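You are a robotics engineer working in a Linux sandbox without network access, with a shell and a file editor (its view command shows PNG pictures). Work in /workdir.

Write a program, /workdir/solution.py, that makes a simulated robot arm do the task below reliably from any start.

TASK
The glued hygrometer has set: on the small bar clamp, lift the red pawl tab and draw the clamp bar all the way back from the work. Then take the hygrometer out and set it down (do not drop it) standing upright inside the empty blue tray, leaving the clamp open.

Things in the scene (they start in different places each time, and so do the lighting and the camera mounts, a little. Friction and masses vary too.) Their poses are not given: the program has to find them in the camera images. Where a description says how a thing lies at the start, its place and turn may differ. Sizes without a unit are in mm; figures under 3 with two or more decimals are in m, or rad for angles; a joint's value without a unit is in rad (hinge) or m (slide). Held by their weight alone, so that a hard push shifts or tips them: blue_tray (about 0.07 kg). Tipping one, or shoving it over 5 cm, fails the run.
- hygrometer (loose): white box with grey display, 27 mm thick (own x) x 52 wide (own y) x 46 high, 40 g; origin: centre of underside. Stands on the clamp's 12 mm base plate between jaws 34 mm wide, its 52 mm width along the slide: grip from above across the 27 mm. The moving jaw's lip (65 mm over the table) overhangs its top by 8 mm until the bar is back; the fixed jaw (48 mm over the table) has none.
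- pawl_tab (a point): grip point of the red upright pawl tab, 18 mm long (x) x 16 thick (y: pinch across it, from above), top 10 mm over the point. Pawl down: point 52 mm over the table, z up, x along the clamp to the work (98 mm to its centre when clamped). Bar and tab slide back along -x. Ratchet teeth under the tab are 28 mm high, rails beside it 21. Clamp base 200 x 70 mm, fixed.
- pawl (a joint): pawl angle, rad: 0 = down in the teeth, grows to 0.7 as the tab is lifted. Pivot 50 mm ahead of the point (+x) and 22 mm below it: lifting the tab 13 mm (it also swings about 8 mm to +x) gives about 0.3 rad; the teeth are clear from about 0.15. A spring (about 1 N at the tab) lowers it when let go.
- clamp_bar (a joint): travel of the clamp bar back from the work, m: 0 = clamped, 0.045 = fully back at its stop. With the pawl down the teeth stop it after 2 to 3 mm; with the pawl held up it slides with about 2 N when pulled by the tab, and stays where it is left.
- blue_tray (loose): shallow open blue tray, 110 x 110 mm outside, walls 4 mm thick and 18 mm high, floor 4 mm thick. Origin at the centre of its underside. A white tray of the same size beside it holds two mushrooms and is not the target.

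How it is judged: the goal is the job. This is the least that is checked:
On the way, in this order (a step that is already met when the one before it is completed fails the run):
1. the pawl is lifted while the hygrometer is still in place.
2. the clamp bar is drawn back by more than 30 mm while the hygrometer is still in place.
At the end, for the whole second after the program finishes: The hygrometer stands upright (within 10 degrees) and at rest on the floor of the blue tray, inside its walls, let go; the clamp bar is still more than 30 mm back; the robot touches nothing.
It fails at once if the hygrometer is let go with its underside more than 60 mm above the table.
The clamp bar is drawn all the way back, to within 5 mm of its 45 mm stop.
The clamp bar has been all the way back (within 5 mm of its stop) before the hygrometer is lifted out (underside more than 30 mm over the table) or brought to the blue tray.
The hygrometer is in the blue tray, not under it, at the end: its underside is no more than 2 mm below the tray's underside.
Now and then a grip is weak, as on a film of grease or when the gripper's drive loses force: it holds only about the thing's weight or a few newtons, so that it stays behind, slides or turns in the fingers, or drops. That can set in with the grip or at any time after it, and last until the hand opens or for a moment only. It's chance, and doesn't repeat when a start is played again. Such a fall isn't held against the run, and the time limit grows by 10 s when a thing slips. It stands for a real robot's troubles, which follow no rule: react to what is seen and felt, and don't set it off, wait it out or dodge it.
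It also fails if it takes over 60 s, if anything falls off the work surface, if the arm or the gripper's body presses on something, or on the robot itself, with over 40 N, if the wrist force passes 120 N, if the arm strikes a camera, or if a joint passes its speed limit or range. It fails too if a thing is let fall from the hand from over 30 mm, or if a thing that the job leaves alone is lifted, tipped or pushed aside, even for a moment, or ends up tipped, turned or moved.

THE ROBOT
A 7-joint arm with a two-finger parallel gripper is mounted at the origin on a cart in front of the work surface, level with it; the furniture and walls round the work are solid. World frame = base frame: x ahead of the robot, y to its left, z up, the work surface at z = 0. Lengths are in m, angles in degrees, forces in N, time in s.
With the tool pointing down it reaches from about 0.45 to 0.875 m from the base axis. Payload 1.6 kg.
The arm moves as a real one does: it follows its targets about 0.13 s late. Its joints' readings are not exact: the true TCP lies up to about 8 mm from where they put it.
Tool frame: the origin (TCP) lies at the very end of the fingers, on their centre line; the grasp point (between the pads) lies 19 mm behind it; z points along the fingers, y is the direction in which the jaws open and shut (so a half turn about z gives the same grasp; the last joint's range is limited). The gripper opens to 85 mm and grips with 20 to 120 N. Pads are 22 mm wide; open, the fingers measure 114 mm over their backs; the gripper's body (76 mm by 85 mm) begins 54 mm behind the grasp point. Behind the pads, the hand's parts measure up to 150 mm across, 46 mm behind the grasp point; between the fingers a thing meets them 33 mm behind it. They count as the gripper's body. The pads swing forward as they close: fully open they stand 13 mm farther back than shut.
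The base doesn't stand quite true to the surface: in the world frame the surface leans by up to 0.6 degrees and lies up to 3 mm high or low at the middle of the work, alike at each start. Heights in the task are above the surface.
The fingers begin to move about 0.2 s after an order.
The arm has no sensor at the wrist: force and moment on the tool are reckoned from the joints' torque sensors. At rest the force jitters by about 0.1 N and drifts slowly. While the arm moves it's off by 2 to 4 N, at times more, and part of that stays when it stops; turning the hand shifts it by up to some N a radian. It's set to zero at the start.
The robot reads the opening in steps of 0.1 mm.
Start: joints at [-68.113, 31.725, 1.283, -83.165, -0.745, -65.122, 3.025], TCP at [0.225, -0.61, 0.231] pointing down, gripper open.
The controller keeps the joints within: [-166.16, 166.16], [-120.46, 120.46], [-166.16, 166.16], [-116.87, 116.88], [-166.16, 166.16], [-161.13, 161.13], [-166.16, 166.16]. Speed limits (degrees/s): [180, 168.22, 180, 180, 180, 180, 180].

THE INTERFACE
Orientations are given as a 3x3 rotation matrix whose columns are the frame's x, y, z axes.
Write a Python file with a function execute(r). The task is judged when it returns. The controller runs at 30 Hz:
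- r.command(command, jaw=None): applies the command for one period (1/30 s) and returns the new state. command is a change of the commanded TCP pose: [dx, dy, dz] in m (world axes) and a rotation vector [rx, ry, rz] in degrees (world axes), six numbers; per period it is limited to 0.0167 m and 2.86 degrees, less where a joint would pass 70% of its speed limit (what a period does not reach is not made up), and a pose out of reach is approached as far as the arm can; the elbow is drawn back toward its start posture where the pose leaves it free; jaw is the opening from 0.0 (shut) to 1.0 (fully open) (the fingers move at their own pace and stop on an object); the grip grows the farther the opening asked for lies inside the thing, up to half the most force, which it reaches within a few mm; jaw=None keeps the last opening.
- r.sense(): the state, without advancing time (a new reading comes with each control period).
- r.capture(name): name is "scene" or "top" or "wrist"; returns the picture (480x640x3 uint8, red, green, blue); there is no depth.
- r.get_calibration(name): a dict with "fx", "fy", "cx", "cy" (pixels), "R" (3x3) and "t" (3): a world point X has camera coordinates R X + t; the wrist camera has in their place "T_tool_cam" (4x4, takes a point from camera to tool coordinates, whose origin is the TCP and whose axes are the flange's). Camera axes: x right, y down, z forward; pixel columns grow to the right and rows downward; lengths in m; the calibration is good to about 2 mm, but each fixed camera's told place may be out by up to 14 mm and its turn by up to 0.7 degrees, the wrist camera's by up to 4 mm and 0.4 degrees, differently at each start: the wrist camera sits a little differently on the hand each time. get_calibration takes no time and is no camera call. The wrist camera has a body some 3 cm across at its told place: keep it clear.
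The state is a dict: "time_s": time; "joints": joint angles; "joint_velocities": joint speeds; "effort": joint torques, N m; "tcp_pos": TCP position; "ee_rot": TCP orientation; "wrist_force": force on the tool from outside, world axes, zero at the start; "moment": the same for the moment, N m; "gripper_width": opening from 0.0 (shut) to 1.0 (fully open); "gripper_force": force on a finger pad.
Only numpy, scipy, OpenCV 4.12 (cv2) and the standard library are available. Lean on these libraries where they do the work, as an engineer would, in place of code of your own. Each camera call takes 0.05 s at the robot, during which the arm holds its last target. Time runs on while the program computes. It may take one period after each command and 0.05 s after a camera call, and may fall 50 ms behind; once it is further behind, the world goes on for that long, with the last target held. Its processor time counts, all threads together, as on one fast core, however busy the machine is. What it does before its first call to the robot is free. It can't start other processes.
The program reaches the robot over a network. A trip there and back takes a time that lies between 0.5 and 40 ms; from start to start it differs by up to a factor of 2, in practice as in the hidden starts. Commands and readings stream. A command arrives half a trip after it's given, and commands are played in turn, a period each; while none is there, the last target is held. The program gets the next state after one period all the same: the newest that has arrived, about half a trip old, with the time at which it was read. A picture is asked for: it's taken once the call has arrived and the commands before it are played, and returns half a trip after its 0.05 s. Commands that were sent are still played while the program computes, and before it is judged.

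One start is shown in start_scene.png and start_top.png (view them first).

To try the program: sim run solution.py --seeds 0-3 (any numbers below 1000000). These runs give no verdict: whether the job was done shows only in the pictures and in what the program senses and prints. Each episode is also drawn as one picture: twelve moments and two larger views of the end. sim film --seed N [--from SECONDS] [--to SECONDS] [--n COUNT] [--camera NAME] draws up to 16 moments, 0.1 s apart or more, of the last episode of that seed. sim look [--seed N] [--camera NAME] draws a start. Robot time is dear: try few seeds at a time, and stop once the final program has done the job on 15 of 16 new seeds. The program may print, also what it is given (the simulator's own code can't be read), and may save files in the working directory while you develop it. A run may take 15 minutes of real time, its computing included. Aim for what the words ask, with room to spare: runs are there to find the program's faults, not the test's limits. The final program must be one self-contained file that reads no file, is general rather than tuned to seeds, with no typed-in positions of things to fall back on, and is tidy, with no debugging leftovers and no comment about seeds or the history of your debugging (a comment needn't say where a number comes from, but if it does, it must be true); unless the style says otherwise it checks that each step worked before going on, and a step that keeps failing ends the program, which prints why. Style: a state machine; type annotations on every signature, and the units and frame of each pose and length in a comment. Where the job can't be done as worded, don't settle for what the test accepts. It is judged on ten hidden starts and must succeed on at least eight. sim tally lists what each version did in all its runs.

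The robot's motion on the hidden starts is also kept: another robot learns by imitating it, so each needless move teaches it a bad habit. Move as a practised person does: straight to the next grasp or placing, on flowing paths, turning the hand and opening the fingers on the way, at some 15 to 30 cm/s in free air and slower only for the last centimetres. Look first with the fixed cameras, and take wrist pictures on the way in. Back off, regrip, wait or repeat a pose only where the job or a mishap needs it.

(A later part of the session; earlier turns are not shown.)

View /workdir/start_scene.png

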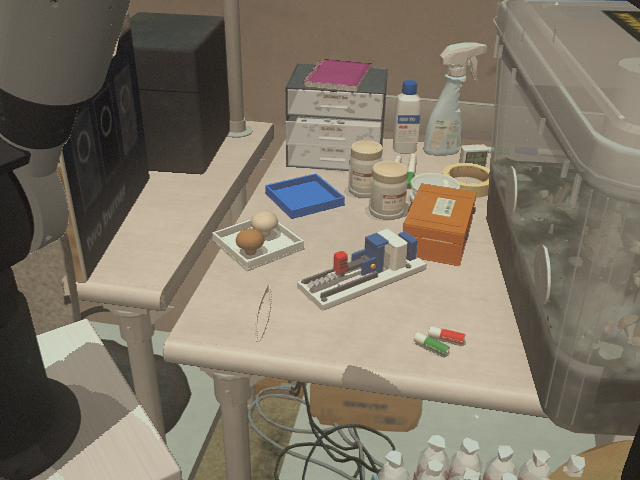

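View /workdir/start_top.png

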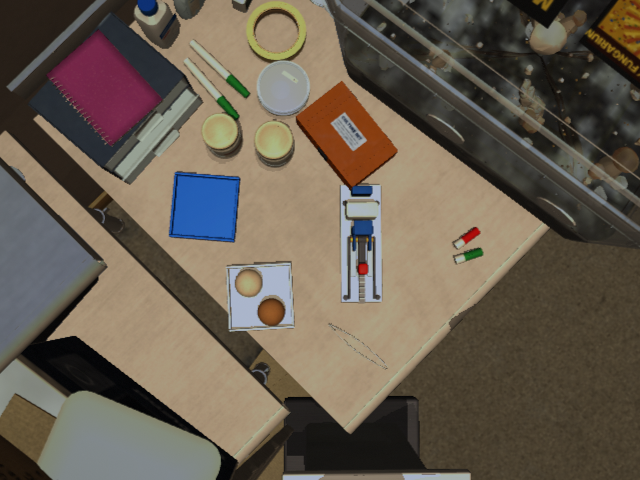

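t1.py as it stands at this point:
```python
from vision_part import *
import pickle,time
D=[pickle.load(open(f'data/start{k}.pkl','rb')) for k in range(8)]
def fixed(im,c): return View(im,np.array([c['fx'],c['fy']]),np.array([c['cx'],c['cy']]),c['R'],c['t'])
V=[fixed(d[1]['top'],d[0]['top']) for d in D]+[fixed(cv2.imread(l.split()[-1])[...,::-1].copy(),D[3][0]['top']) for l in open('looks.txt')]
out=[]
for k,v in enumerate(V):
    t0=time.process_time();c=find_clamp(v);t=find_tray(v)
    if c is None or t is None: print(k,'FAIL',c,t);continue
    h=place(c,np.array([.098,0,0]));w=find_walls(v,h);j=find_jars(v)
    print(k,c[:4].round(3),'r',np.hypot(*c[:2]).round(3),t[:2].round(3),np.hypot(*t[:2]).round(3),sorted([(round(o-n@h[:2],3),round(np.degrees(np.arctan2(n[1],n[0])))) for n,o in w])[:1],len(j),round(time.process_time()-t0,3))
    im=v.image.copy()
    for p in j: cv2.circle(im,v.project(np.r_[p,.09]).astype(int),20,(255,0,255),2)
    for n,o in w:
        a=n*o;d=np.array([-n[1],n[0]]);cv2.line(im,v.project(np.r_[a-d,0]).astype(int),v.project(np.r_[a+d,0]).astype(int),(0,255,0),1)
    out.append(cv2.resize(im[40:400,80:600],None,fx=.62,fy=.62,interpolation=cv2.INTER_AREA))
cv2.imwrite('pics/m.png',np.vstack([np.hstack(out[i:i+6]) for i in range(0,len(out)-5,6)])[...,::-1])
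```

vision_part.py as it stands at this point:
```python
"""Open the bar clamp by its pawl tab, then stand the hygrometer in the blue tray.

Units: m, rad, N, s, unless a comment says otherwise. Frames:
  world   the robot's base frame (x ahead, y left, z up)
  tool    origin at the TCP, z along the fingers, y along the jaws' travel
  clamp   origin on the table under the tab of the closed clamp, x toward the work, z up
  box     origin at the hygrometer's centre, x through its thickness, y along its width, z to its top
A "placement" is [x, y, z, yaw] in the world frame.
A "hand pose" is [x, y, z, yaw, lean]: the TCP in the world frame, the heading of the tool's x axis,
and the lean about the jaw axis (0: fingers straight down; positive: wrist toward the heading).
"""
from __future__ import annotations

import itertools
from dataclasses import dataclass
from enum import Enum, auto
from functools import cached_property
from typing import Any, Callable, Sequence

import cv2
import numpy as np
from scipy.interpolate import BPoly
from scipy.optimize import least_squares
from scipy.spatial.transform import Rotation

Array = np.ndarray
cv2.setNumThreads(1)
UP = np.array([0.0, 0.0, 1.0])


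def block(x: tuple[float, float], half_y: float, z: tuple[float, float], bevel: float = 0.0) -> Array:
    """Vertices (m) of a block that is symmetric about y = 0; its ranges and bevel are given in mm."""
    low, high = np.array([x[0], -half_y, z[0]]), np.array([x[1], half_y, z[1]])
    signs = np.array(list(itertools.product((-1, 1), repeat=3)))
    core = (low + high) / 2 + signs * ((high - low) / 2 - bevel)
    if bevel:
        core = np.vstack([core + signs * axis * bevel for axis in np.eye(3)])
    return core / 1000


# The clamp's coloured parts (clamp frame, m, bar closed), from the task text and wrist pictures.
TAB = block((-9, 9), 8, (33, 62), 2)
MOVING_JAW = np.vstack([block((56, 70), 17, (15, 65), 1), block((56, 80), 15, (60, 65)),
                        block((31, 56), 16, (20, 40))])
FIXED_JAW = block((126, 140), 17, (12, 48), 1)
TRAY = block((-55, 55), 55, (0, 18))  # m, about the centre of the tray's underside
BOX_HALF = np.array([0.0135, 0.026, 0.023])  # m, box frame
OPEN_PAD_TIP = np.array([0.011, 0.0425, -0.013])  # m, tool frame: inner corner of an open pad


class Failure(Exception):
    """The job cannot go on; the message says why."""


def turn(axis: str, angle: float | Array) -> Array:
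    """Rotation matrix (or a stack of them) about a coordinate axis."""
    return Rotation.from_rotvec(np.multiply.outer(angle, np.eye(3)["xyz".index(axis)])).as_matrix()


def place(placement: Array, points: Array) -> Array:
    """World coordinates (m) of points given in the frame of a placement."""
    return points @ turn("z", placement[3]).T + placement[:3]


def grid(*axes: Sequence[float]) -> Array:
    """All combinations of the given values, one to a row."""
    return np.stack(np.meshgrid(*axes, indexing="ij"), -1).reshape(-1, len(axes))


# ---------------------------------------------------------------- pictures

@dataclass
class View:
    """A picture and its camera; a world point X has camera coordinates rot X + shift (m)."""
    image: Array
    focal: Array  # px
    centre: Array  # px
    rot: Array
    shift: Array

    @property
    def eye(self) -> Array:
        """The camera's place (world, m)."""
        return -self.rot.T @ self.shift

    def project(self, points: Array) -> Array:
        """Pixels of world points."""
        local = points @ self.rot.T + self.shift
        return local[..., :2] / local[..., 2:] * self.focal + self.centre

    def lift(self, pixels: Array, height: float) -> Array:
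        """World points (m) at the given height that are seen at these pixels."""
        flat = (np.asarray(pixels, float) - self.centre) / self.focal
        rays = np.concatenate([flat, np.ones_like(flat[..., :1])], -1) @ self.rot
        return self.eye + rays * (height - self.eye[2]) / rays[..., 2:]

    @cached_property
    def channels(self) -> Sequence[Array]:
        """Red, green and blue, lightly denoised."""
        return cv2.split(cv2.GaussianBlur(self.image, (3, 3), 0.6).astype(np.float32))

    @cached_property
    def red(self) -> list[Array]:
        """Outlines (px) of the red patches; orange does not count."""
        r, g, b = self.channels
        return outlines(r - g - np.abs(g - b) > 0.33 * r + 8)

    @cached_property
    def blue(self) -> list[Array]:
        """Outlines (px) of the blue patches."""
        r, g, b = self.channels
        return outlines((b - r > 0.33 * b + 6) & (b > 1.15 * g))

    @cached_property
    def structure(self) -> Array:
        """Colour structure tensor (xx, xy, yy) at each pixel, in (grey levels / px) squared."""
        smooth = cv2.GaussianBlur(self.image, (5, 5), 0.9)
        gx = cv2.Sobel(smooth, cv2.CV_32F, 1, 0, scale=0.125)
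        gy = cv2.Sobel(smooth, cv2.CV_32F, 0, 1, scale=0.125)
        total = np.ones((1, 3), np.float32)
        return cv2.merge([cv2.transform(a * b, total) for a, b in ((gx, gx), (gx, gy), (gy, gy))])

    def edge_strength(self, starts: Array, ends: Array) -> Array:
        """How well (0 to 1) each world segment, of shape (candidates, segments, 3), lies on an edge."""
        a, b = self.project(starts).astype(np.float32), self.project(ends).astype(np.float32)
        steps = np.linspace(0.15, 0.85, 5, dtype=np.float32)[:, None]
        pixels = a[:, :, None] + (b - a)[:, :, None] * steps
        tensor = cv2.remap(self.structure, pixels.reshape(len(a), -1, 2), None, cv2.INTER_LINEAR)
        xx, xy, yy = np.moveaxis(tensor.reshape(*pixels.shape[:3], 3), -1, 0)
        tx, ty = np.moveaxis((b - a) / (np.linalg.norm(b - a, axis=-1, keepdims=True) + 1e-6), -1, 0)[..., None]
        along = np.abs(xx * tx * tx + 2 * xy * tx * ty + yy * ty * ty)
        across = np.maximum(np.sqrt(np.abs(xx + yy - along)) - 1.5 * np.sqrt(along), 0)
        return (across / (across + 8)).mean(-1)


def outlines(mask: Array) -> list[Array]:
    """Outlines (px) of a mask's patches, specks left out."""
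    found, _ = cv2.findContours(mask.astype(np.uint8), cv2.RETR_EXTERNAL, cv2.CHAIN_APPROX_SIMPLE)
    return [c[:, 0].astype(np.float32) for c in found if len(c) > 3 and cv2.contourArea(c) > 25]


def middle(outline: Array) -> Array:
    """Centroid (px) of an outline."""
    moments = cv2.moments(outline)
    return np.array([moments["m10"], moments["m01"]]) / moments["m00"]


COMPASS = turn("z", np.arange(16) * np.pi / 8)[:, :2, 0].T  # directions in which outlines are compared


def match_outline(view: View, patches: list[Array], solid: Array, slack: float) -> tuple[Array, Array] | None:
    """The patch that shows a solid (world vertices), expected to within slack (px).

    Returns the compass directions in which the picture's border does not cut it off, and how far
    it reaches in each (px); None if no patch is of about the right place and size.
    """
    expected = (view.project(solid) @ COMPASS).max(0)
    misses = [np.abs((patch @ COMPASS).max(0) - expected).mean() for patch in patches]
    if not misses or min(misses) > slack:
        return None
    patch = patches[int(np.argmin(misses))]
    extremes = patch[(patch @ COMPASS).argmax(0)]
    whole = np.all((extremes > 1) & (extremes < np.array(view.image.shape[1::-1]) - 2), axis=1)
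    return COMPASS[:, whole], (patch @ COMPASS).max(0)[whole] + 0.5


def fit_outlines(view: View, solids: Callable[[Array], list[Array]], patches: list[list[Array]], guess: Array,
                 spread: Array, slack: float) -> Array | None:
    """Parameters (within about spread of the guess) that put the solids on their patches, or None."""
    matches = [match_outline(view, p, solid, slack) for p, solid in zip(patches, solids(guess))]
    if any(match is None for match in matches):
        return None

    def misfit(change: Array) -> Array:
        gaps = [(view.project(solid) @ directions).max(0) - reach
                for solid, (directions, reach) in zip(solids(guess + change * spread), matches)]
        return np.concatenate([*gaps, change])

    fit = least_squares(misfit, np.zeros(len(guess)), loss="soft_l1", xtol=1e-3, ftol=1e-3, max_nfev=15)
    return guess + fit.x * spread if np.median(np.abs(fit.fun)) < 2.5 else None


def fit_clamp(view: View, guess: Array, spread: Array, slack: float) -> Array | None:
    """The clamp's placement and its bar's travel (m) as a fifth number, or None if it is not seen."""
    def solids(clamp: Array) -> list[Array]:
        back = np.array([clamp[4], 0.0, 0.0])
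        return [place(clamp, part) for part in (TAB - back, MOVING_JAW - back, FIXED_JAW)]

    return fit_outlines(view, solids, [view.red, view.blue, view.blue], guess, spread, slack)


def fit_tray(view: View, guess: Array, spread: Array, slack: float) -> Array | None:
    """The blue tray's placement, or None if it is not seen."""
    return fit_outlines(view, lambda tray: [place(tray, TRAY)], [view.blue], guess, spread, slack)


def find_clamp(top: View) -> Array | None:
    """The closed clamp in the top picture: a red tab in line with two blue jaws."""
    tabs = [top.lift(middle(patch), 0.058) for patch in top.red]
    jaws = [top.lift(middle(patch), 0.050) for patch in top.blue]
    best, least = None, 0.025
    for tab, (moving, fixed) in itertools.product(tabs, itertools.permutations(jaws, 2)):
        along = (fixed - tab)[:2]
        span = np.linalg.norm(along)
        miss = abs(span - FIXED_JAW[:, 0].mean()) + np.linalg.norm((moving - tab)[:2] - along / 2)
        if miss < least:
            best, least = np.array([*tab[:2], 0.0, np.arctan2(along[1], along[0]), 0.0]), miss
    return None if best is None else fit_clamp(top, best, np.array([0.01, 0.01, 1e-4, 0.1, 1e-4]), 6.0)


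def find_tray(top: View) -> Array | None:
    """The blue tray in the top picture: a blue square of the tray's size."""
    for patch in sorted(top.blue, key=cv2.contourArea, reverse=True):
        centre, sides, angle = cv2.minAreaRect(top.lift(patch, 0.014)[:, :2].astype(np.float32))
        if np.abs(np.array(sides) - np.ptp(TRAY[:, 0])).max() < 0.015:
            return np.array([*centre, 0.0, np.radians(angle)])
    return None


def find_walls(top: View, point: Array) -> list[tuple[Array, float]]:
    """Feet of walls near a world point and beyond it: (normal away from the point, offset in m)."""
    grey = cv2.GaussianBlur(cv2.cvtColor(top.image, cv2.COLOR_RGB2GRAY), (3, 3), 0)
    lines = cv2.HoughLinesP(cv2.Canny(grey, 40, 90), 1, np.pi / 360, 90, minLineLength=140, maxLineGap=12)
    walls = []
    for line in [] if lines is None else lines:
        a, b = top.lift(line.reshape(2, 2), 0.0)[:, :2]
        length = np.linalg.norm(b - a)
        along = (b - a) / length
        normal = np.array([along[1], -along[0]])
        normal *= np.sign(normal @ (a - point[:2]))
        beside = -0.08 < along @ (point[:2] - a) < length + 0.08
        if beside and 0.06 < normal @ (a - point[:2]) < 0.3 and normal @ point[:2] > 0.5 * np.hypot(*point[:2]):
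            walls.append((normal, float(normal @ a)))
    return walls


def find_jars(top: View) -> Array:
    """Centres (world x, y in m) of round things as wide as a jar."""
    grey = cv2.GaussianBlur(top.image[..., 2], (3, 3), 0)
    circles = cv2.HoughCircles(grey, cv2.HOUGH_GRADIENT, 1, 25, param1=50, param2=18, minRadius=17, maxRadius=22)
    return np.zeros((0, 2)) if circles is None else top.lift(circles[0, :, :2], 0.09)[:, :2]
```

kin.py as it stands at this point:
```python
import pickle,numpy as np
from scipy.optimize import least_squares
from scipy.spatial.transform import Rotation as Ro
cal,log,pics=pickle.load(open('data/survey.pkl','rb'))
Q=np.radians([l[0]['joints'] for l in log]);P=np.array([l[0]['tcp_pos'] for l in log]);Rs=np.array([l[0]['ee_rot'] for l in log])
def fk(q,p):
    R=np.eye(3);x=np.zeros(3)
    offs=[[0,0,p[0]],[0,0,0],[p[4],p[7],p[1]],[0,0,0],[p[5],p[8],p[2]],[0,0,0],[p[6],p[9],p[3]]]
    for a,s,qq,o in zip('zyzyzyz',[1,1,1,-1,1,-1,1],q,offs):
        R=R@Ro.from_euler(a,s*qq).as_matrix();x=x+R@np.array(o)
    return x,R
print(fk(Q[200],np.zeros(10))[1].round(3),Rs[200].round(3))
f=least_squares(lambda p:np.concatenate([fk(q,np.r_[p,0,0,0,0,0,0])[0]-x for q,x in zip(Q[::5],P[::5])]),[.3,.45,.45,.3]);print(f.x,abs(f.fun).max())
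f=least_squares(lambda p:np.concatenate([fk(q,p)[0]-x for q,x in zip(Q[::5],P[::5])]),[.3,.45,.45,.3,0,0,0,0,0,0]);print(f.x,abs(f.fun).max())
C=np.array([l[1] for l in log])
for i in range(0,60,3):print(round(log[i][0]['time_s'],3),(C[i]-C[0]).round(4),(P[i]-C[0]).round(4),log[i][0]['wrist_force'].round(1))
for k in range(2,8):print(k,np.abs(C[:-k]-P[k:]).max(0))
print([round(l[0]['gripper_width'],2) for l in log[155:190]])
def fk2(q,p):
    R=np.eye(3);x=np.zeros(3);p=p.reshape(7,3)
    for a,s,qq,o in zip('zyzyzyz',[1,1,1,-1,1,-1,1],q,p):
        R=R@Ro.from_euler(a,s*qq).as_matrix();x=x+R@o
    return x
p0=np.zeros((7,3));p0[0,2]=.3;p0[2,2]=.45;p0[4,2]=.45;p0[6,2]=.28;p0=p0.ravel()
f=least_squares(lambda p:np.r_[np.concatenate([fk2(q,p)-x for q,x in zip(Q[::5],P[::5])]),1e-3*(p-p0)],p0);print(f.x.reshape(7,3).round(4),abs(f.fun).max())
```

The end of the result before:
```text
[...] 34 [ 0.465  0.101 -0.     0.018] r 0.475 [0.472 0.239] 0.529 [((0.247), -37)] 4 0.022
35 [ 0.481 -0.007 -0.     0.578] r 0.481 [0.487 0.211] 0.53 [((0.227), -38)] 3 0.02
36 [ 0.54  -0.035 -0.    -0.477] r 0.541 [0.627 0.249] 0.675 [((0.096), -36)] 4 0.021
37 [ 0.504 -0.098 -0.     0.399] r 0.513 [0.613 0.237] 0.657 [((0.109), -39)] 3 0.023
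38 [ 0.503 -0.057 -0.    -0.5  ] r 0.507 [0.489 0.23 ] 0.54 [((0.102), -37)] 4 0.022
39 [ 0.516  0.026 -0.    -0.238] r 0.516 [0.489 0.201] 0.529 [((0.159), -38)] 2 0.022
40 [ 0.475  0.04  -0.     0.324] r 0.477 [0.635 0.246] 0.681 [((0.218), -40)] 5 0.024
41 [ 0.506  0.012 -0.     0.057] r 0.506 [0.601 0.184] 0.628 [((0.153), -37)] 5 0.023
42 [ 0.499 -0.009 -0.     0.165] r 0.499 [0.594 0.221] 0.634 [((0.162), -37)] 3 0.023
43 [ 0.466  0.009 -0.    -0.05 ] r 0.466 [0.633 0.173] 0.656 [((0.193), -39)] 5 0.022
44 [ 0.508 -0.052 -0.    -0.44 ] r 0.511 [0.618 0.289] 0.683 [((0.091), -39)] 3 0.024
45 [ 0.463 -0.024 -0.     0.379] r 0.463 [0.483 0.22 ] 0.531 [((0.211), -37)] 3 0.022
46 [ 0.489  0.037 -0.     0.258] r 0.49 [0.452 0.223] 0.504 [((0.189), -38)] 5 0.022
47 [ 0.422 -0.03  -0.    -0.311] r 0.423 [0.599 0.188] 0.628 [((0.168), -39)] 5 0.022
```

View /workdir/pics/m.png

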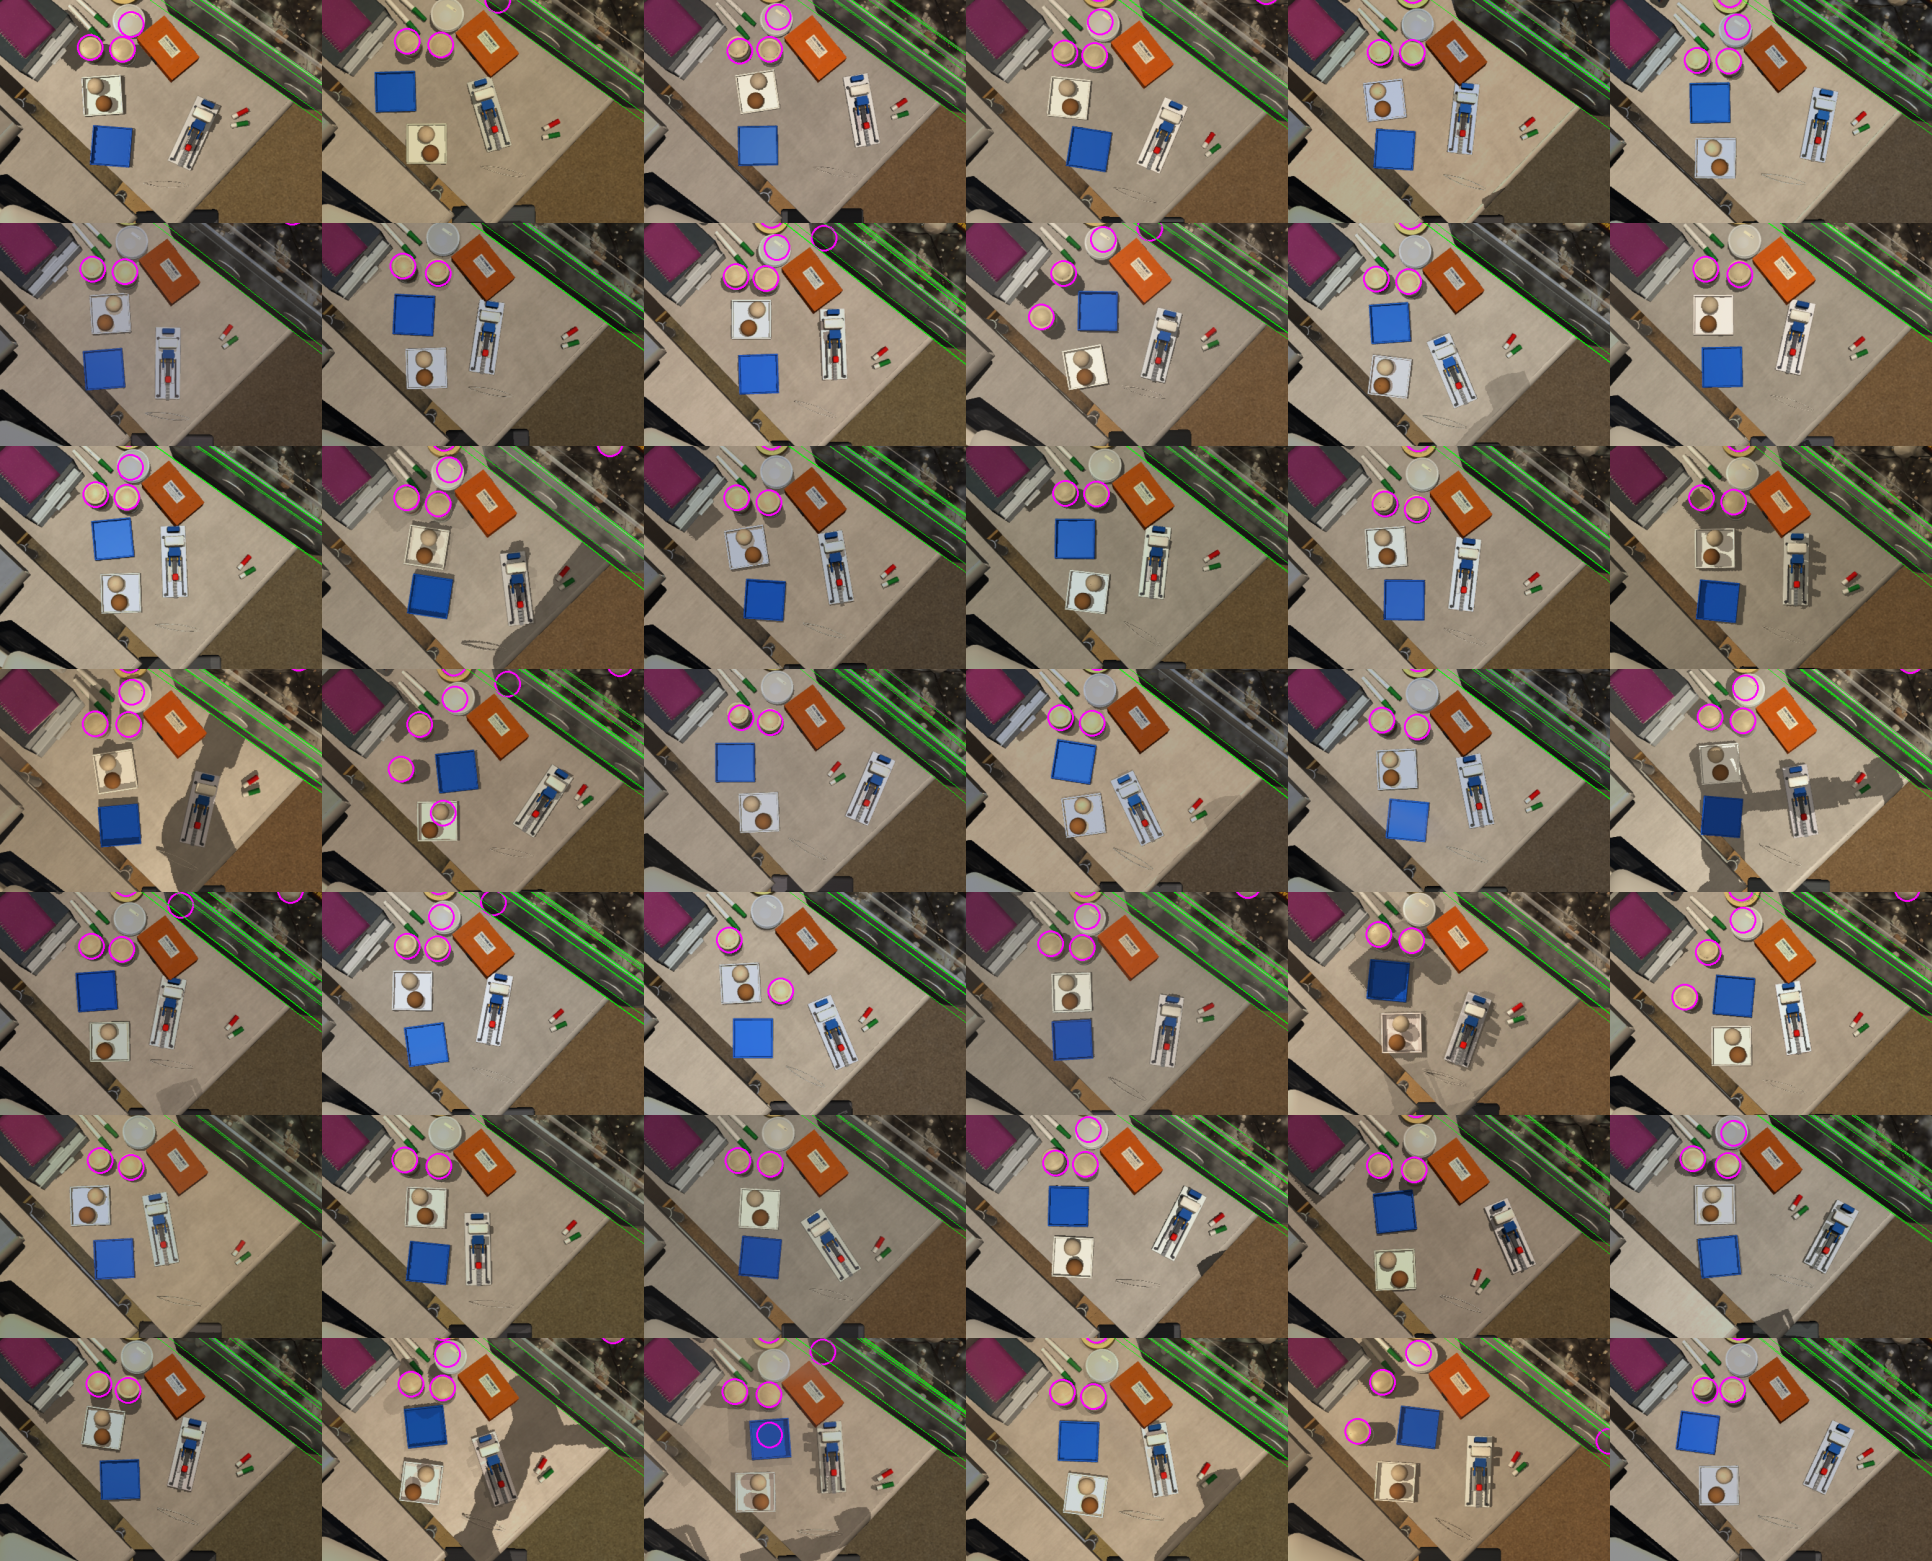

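```bash
cd /workdir; cat > t2.py <<'E'
exec(open('t1.py').read().split('out=[]')[0])
out=[]
for k in(8,24,30):
    v=V[k];im=cv2.resize(v.image,None,fx=5,fy=5,interpolation=0)
    for p in v.red+v.blue: cv2.polylines(im,[(p*5+2).astype('i4')],True,(0,255,0))
    out.append(im[750:1550,1550:2200])
    print([(middle(p).round(),v.image[int(middle(p)[1]),int(middle(p)[0])]) for p in v.red+v.blue])
cv2.imwrite('pics/m.png',np.hstack(out)[...,::-1])
E
python3 t2.py
```

View /workdir/pics/m.png

```text
[(array([360., 255.]), array([209,  57,  48], dtype=uint8)), (array([460., 240.]), array([200,  46,  37], dtype=uint8)), (array([247., 279.]), array([ 60, 110, 190], dtype=uint8)), (array([371., 215.]), array([ 63,  92, 143], dtype=uint8)), (array([381., 180.]), array([ 61,  87, 136], dtype=uint8))]
[(array([405., 269.]), array([197,  55,  46], dtype=uint8)), (array([461., 248.]), array([186,  67,  58], dtype=uint8)), (array([411., 228.]), array([ 80, 100, 139], dtype=uint8)), (array([415., 191.]), array([ 69,  95, 143], dtype=uint8)), (array([236., 200.]), array([ 57, 108, 200], dtype=uint8)), (array([150.,   1.]), array([11, 25, 47], dtype=uint8))]
[(array([418., 255.]), array([192,  54,  45], dtype=uint8)), (array([471., 220.]), array([152,  40,  34], dtype=uint8)), (array([420., 214.]), array([ 52,  73, 113], dtype=uint8)), (array([420., 176.]), array([ 51,  73, 115], dtype=uint8)), (array([240., 189.]), array([ 47,  93, 172], dtype=uint8))]
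```

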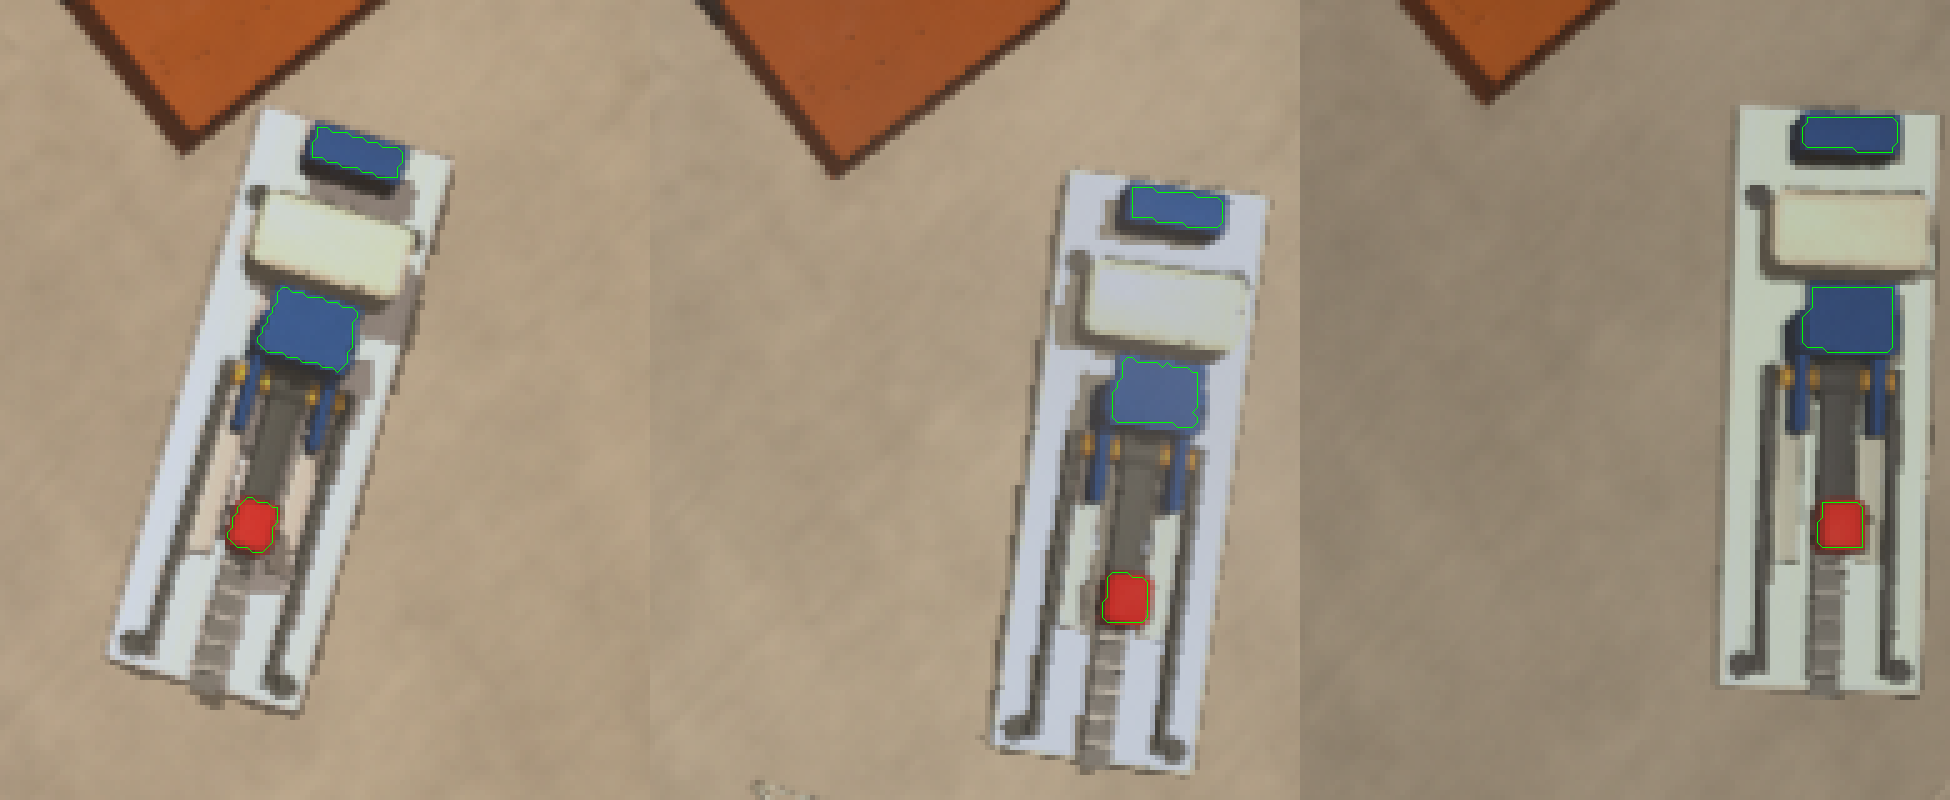

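```bash
cd /workdir; python3 - <<'E'
s=open('vision_part.py').read()
s=s.replace("(b - r > 0.33 * b + 6) & (b > 1.15 * g)","(b - r > 0.27 * b + 5) & (b > 1.15 * g)")
s=s.replace('''MOVING_JAW = np.vstack([block((56, 70), 17, (15, 65), 1), block((56, 80), 15, (60, 65)),
                        block((31, 56), 16, (20, 40))])
''','')
s=s.replace('''        back = np.array([clamp[4], 0.0, 0.0])
        return [place(clamp, part) for part in (TAB - back, MOVING_JAW - back, FIXED_JAW)]

    return fit_outlines(view, solids, [view.red, view.blue, view.blue], guess, spread, slack)''','''        return [place(clamp, TAB - [clamp[4], 0.0, 0.0]), place(clamp, FIXED_JAW)]

    return fit_outlines(view, solids, [view.red, view.blue], guess, spread, slack)''')
s=s.replace("    return None if best is None else fit_clamp(top, best, np.array([0.01, 0.01, 1e-4, 0.1, 1e-4]), 6.0)","    return best")
s+='''

def camera_offset(view: View) -> Array:
    """How far (tool frame, m) the wrist camera sits from its told place, judged by the open pads' tips.

    The view's world is the tool frame.
    """
    tip = OPEN_PAD_TIP
    starts = np.array([tip, tip, tip * [1, -1, 1], tip * [1, -1, 1]])
    spans = np.array([[0, 0.006, 0], [-0.02, 0, 0], [0, -0.006, 0], [-0.02, 0, 0]])
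    outward = np.array([[0, -1], [-1, 0], [0, -1], [1, 0]]) * 1.2  # px, from each pad edge to the background
    along = (starts[:, None] + spans[:, None] * np.linspace(0.1, 0.9, 8)[:, None])[None]
    shade = np.log(cv2.GaussianBlur(view.image, (3, 3), 0).max(2) + np.float32(40))
    offset = np.zeros(3)
    for step, count in ((0.001, 8), (0.00025, 4)):
        trials = offset + grid(*[np.arange(-count, count + 1) * step] * 3)
        pixels = view.project(along - trials[:, None, None])
        outside, inside = (cv2.remap(shade, (pixels + side * outward[:, None]).reshape(len(trials), -1, 2)
                                     .astype(np.float32), None, cv2.INTER_LINEAR) for side in (1, -1))
        offset = trials[np.argmax((outside - inside).sum(1))]
    return offset


BOX_EDGES = [(axis, signs) for axis in range(3) for signs in itertools.product((-1, 1), repeat=2)]
EDGE_MIDDLES = np.array([np.insert(signs, axis, 0) for axis, signs in BOX_EDGES], float)  # in half sizes
EDGE_SPANS = np.array([np.eye(3)[axis] for axis, _ in BOX_EDGES])


def box_scores(view: View, centres: Array, rotations: Array) -> Array:
    """How well (0 to 1) the hygrometer's visible edges fit the picture, for each of several world poses."""
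    eye = np.einsum("nji,nj->ni", rotations, view.eye - centres)
    facing = (eye[:, None] * EDGE_MIDDLES > BOX_HALF).any(-1)
    starts, ends = (centres[:, None] + ((EDGE_MIDDLES + side * EDGE_SPANS) * (BOX_HALF - 0.0005))
                    @ rotations.transpose(0, 2, 1) for side in (-1, 1))
    weights = facing * np.linalg.norm(view.project(ends) - view.project(starts), axis=-1)
    return (view.edge_strength(starts, ends) * weights).sum(1) / weights.sum(1)
'''
open('vision_part.py','w').write(s)
E
python3 t1.py | grep -c FAIL
cat > t3.py <<'E'
from vision_part import *
import pickle,time
np.set_printoptions(precision=2,suppress=True,linewidth=150)
D=[pickle.load(open(f'data/start{k}.pkl','rb')) for k in range(8)]
def wv(im,c,p,R,off=np.zeros(3)):
    T=c['T_tool_cam'];Rc=R@T[:3,:3];e=p+R@(T[:3,3]+off)
    return View(im,np.array([c['fx'],c['fy']]),np.array([c['cx'],c['cy']]),Rc.T,-Rc.T@e)
offs=[]
for d in D:
    t=time.process_time();o=camera_offset(wv(d[1]['wrist'],d[0]['wrist'],np.zeros(3),np.eye(3)));offs.append(o);print(o*1000,time.process_time()-t)
print(np.mean(offs,0)*1000)
cal,log,pics=pickle.load(open('data/survey.pkl','rb'))
out=[]
for off in(offs[6]*0,offs[6],offs[6]-np.mean(offs,0)):
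  print('off',off*1000)
  for s,im in pics[1:]:
    v=wv(im['wrist'],cal['wrist'],s['tcp_pos'],s['ee_rot'],off)
    t=time.process_time()
    c=fit_clamp(v,np.array([.423,.04,0,.018,0]),np.array([.02,.02,.01,.1,1e-4]),40)
    dt=time.process_time()-t
    tr=fit_tray(v,np.array([.445,.219,0,.07]),np.array([.02,.02,.01,.1]),40)
    if c is None: print(None);continue
    G=grid(np.arange(-6,6.1,.75)*1e-3+.098,np.arange(-6,6.1,.75)*1e-3,np.radians(np.r_[np.arange(-6,7,2),90]))
    sc=box_scores(v,place(c,np.c_[G[:,:2],np.full(len(G),.035)]),turn('z',G[:,2]+c[3]));b=G[sc.argmax()]
    print(c*1000,None if tr is None else tr*1000,round(dt,3),b*1000,sc.max().round(2),sc[G[:,2]>1].max().round(2))
    if off is offs[6]:
        I=cv2.resize(v.image,None,fx=3,fy=3,interpolation=cv2.INTER_CUBIC)
        for P in(TAB,FIXED_JAW,(BOX_HALF*np.array(list(itertools.product((-1,1),repeat=3))))@turn('z',b[2]).T+[b[0],b[1],.035]):
            cv2.polylines(I,[cv2.convexHull((v.project(place(c,P))*3+1.5).astype('i4'))],True,(0,255,0))
        m=v.project(place(c,np.array([.07,0,.05])))*3;x=int(np.clip(m[0]-240,0,1440));y=int(np.clip(m[1]-450,0,540));out.append(I[y:y+900,x:x+480])
cv2.imwrite('pics/m.png',np.hstack(out)[...,::-1])
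E
python3 t3.py
```

View /workdir/pics/m.png

```text
0
[ 4.5  -0.25  1.75] 0.023019063000000006
[3.25 3.   2.5 ] 0.020490594999999945
[1.25 0.   3.75] 0.020224254999999913
[ 3.75 -1.    3.25] 0.019799553999999997
[-1.5  -0.75  0.5 ] 0.020621981999999983
[ 0.75  0.25 -1.  ] 0.020281364000000024
[ 1.75 -1.    4.75] 0.020572688000000006
[1.5  1.25 3.  ] 0.020491570000000014
[1.91 0.19 2.31]
off [ 0. -0.  0.]
[420.95  44.22  -4.42  23.19   0.02] [443.75 225.37  -2.71 102.64] 0.011 [99.5   0.75  0.  ] 0.69 0.28
[422.44  40.58  -3.9   14.26   0.02] [445.98 221.4   -1.66 109.02] 0.008 [99.5 -1.5  0. ] 0.68 0.26
[423.22  40.77  -1.5   11.68   0.03] [446.65 220.76   0.85 108.75] 0.008 [98.75  2.25  0.  ] 0.7 0.32
None
[420.92  39.65  -2.05  13.16   0.03] [440.96 230.52  -9.72 106.42] 0.008 [ 99.5    1.5  -34.91] 0.66 0.26
[424.69  38.22  -3.96   6.4    0.02] [448.19 219.35  -0.58 111.86] 0.01 [99.5   0.75  0.  ] 0.69 0.31
off [ 1.75 -1.    4.75]
[422.5   44.76  -9.23  23.19   0.02] [445.36 225.74  -7.33 102.69] 0.008 [99.5   0.75  0.  ] 0.68 0.28
[423.16  41.71  -8.85  14.27   0.02] [446.72 222.51  -6.59 109.04] 0.01 [99.5 -1.5  0. ] 0.68 0.26
[423.42  41.77  -6.53  11.68   0.03] [446.87 221.72  -4.15 108.66] 0.01 [98.75  2.25  0.  ] 0.7 0.32
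None
[422.26  40.64  -6.91  13.16   0.03] [442.32 231.47 -14.51 106.76] 0.008 [ 99.5    1.5  -34.91] 0.66 0.26
[425.84  39.45  -8.82   6.43   0.02] [449.34 220.56  -5.43 111.88] 0.01 [99.5   0.75  0.  ] 0.69 0.31
off [-0.16 -1.19  2.44]
[420.92  45.43  -6.79  23.18   0.02] [443.76 226.48  -4.97 102.66] 0.009 [99.5   0.75  0.  ] 0.68 0.28
[421.67  41.64  -6.26  14.27   0.02] [445.22 222.45  -4.01 109.03] 0.009 [99.5 -1.5  0. ] 0.68 0.26
[422.32  41.96  -3.76  11.69   0.03] [445.76 221.93  -1.39 108.7 ] 0.008 [98.75  2.25  0.  ] 0.7 0.32
None
[420.56  40.83  -4.45  13.16   0.03] [440.62 231.66 -12.07 106.44] 0.008 [ 99.5    1.5  -34.91] 0.66 0.26
[424.13  39.34  -6.36   6.42   0.02] [447.63 220.45  -2.98 111.87] 0.009 [99.5   0.75  0.  ] 0.69 0.31
```

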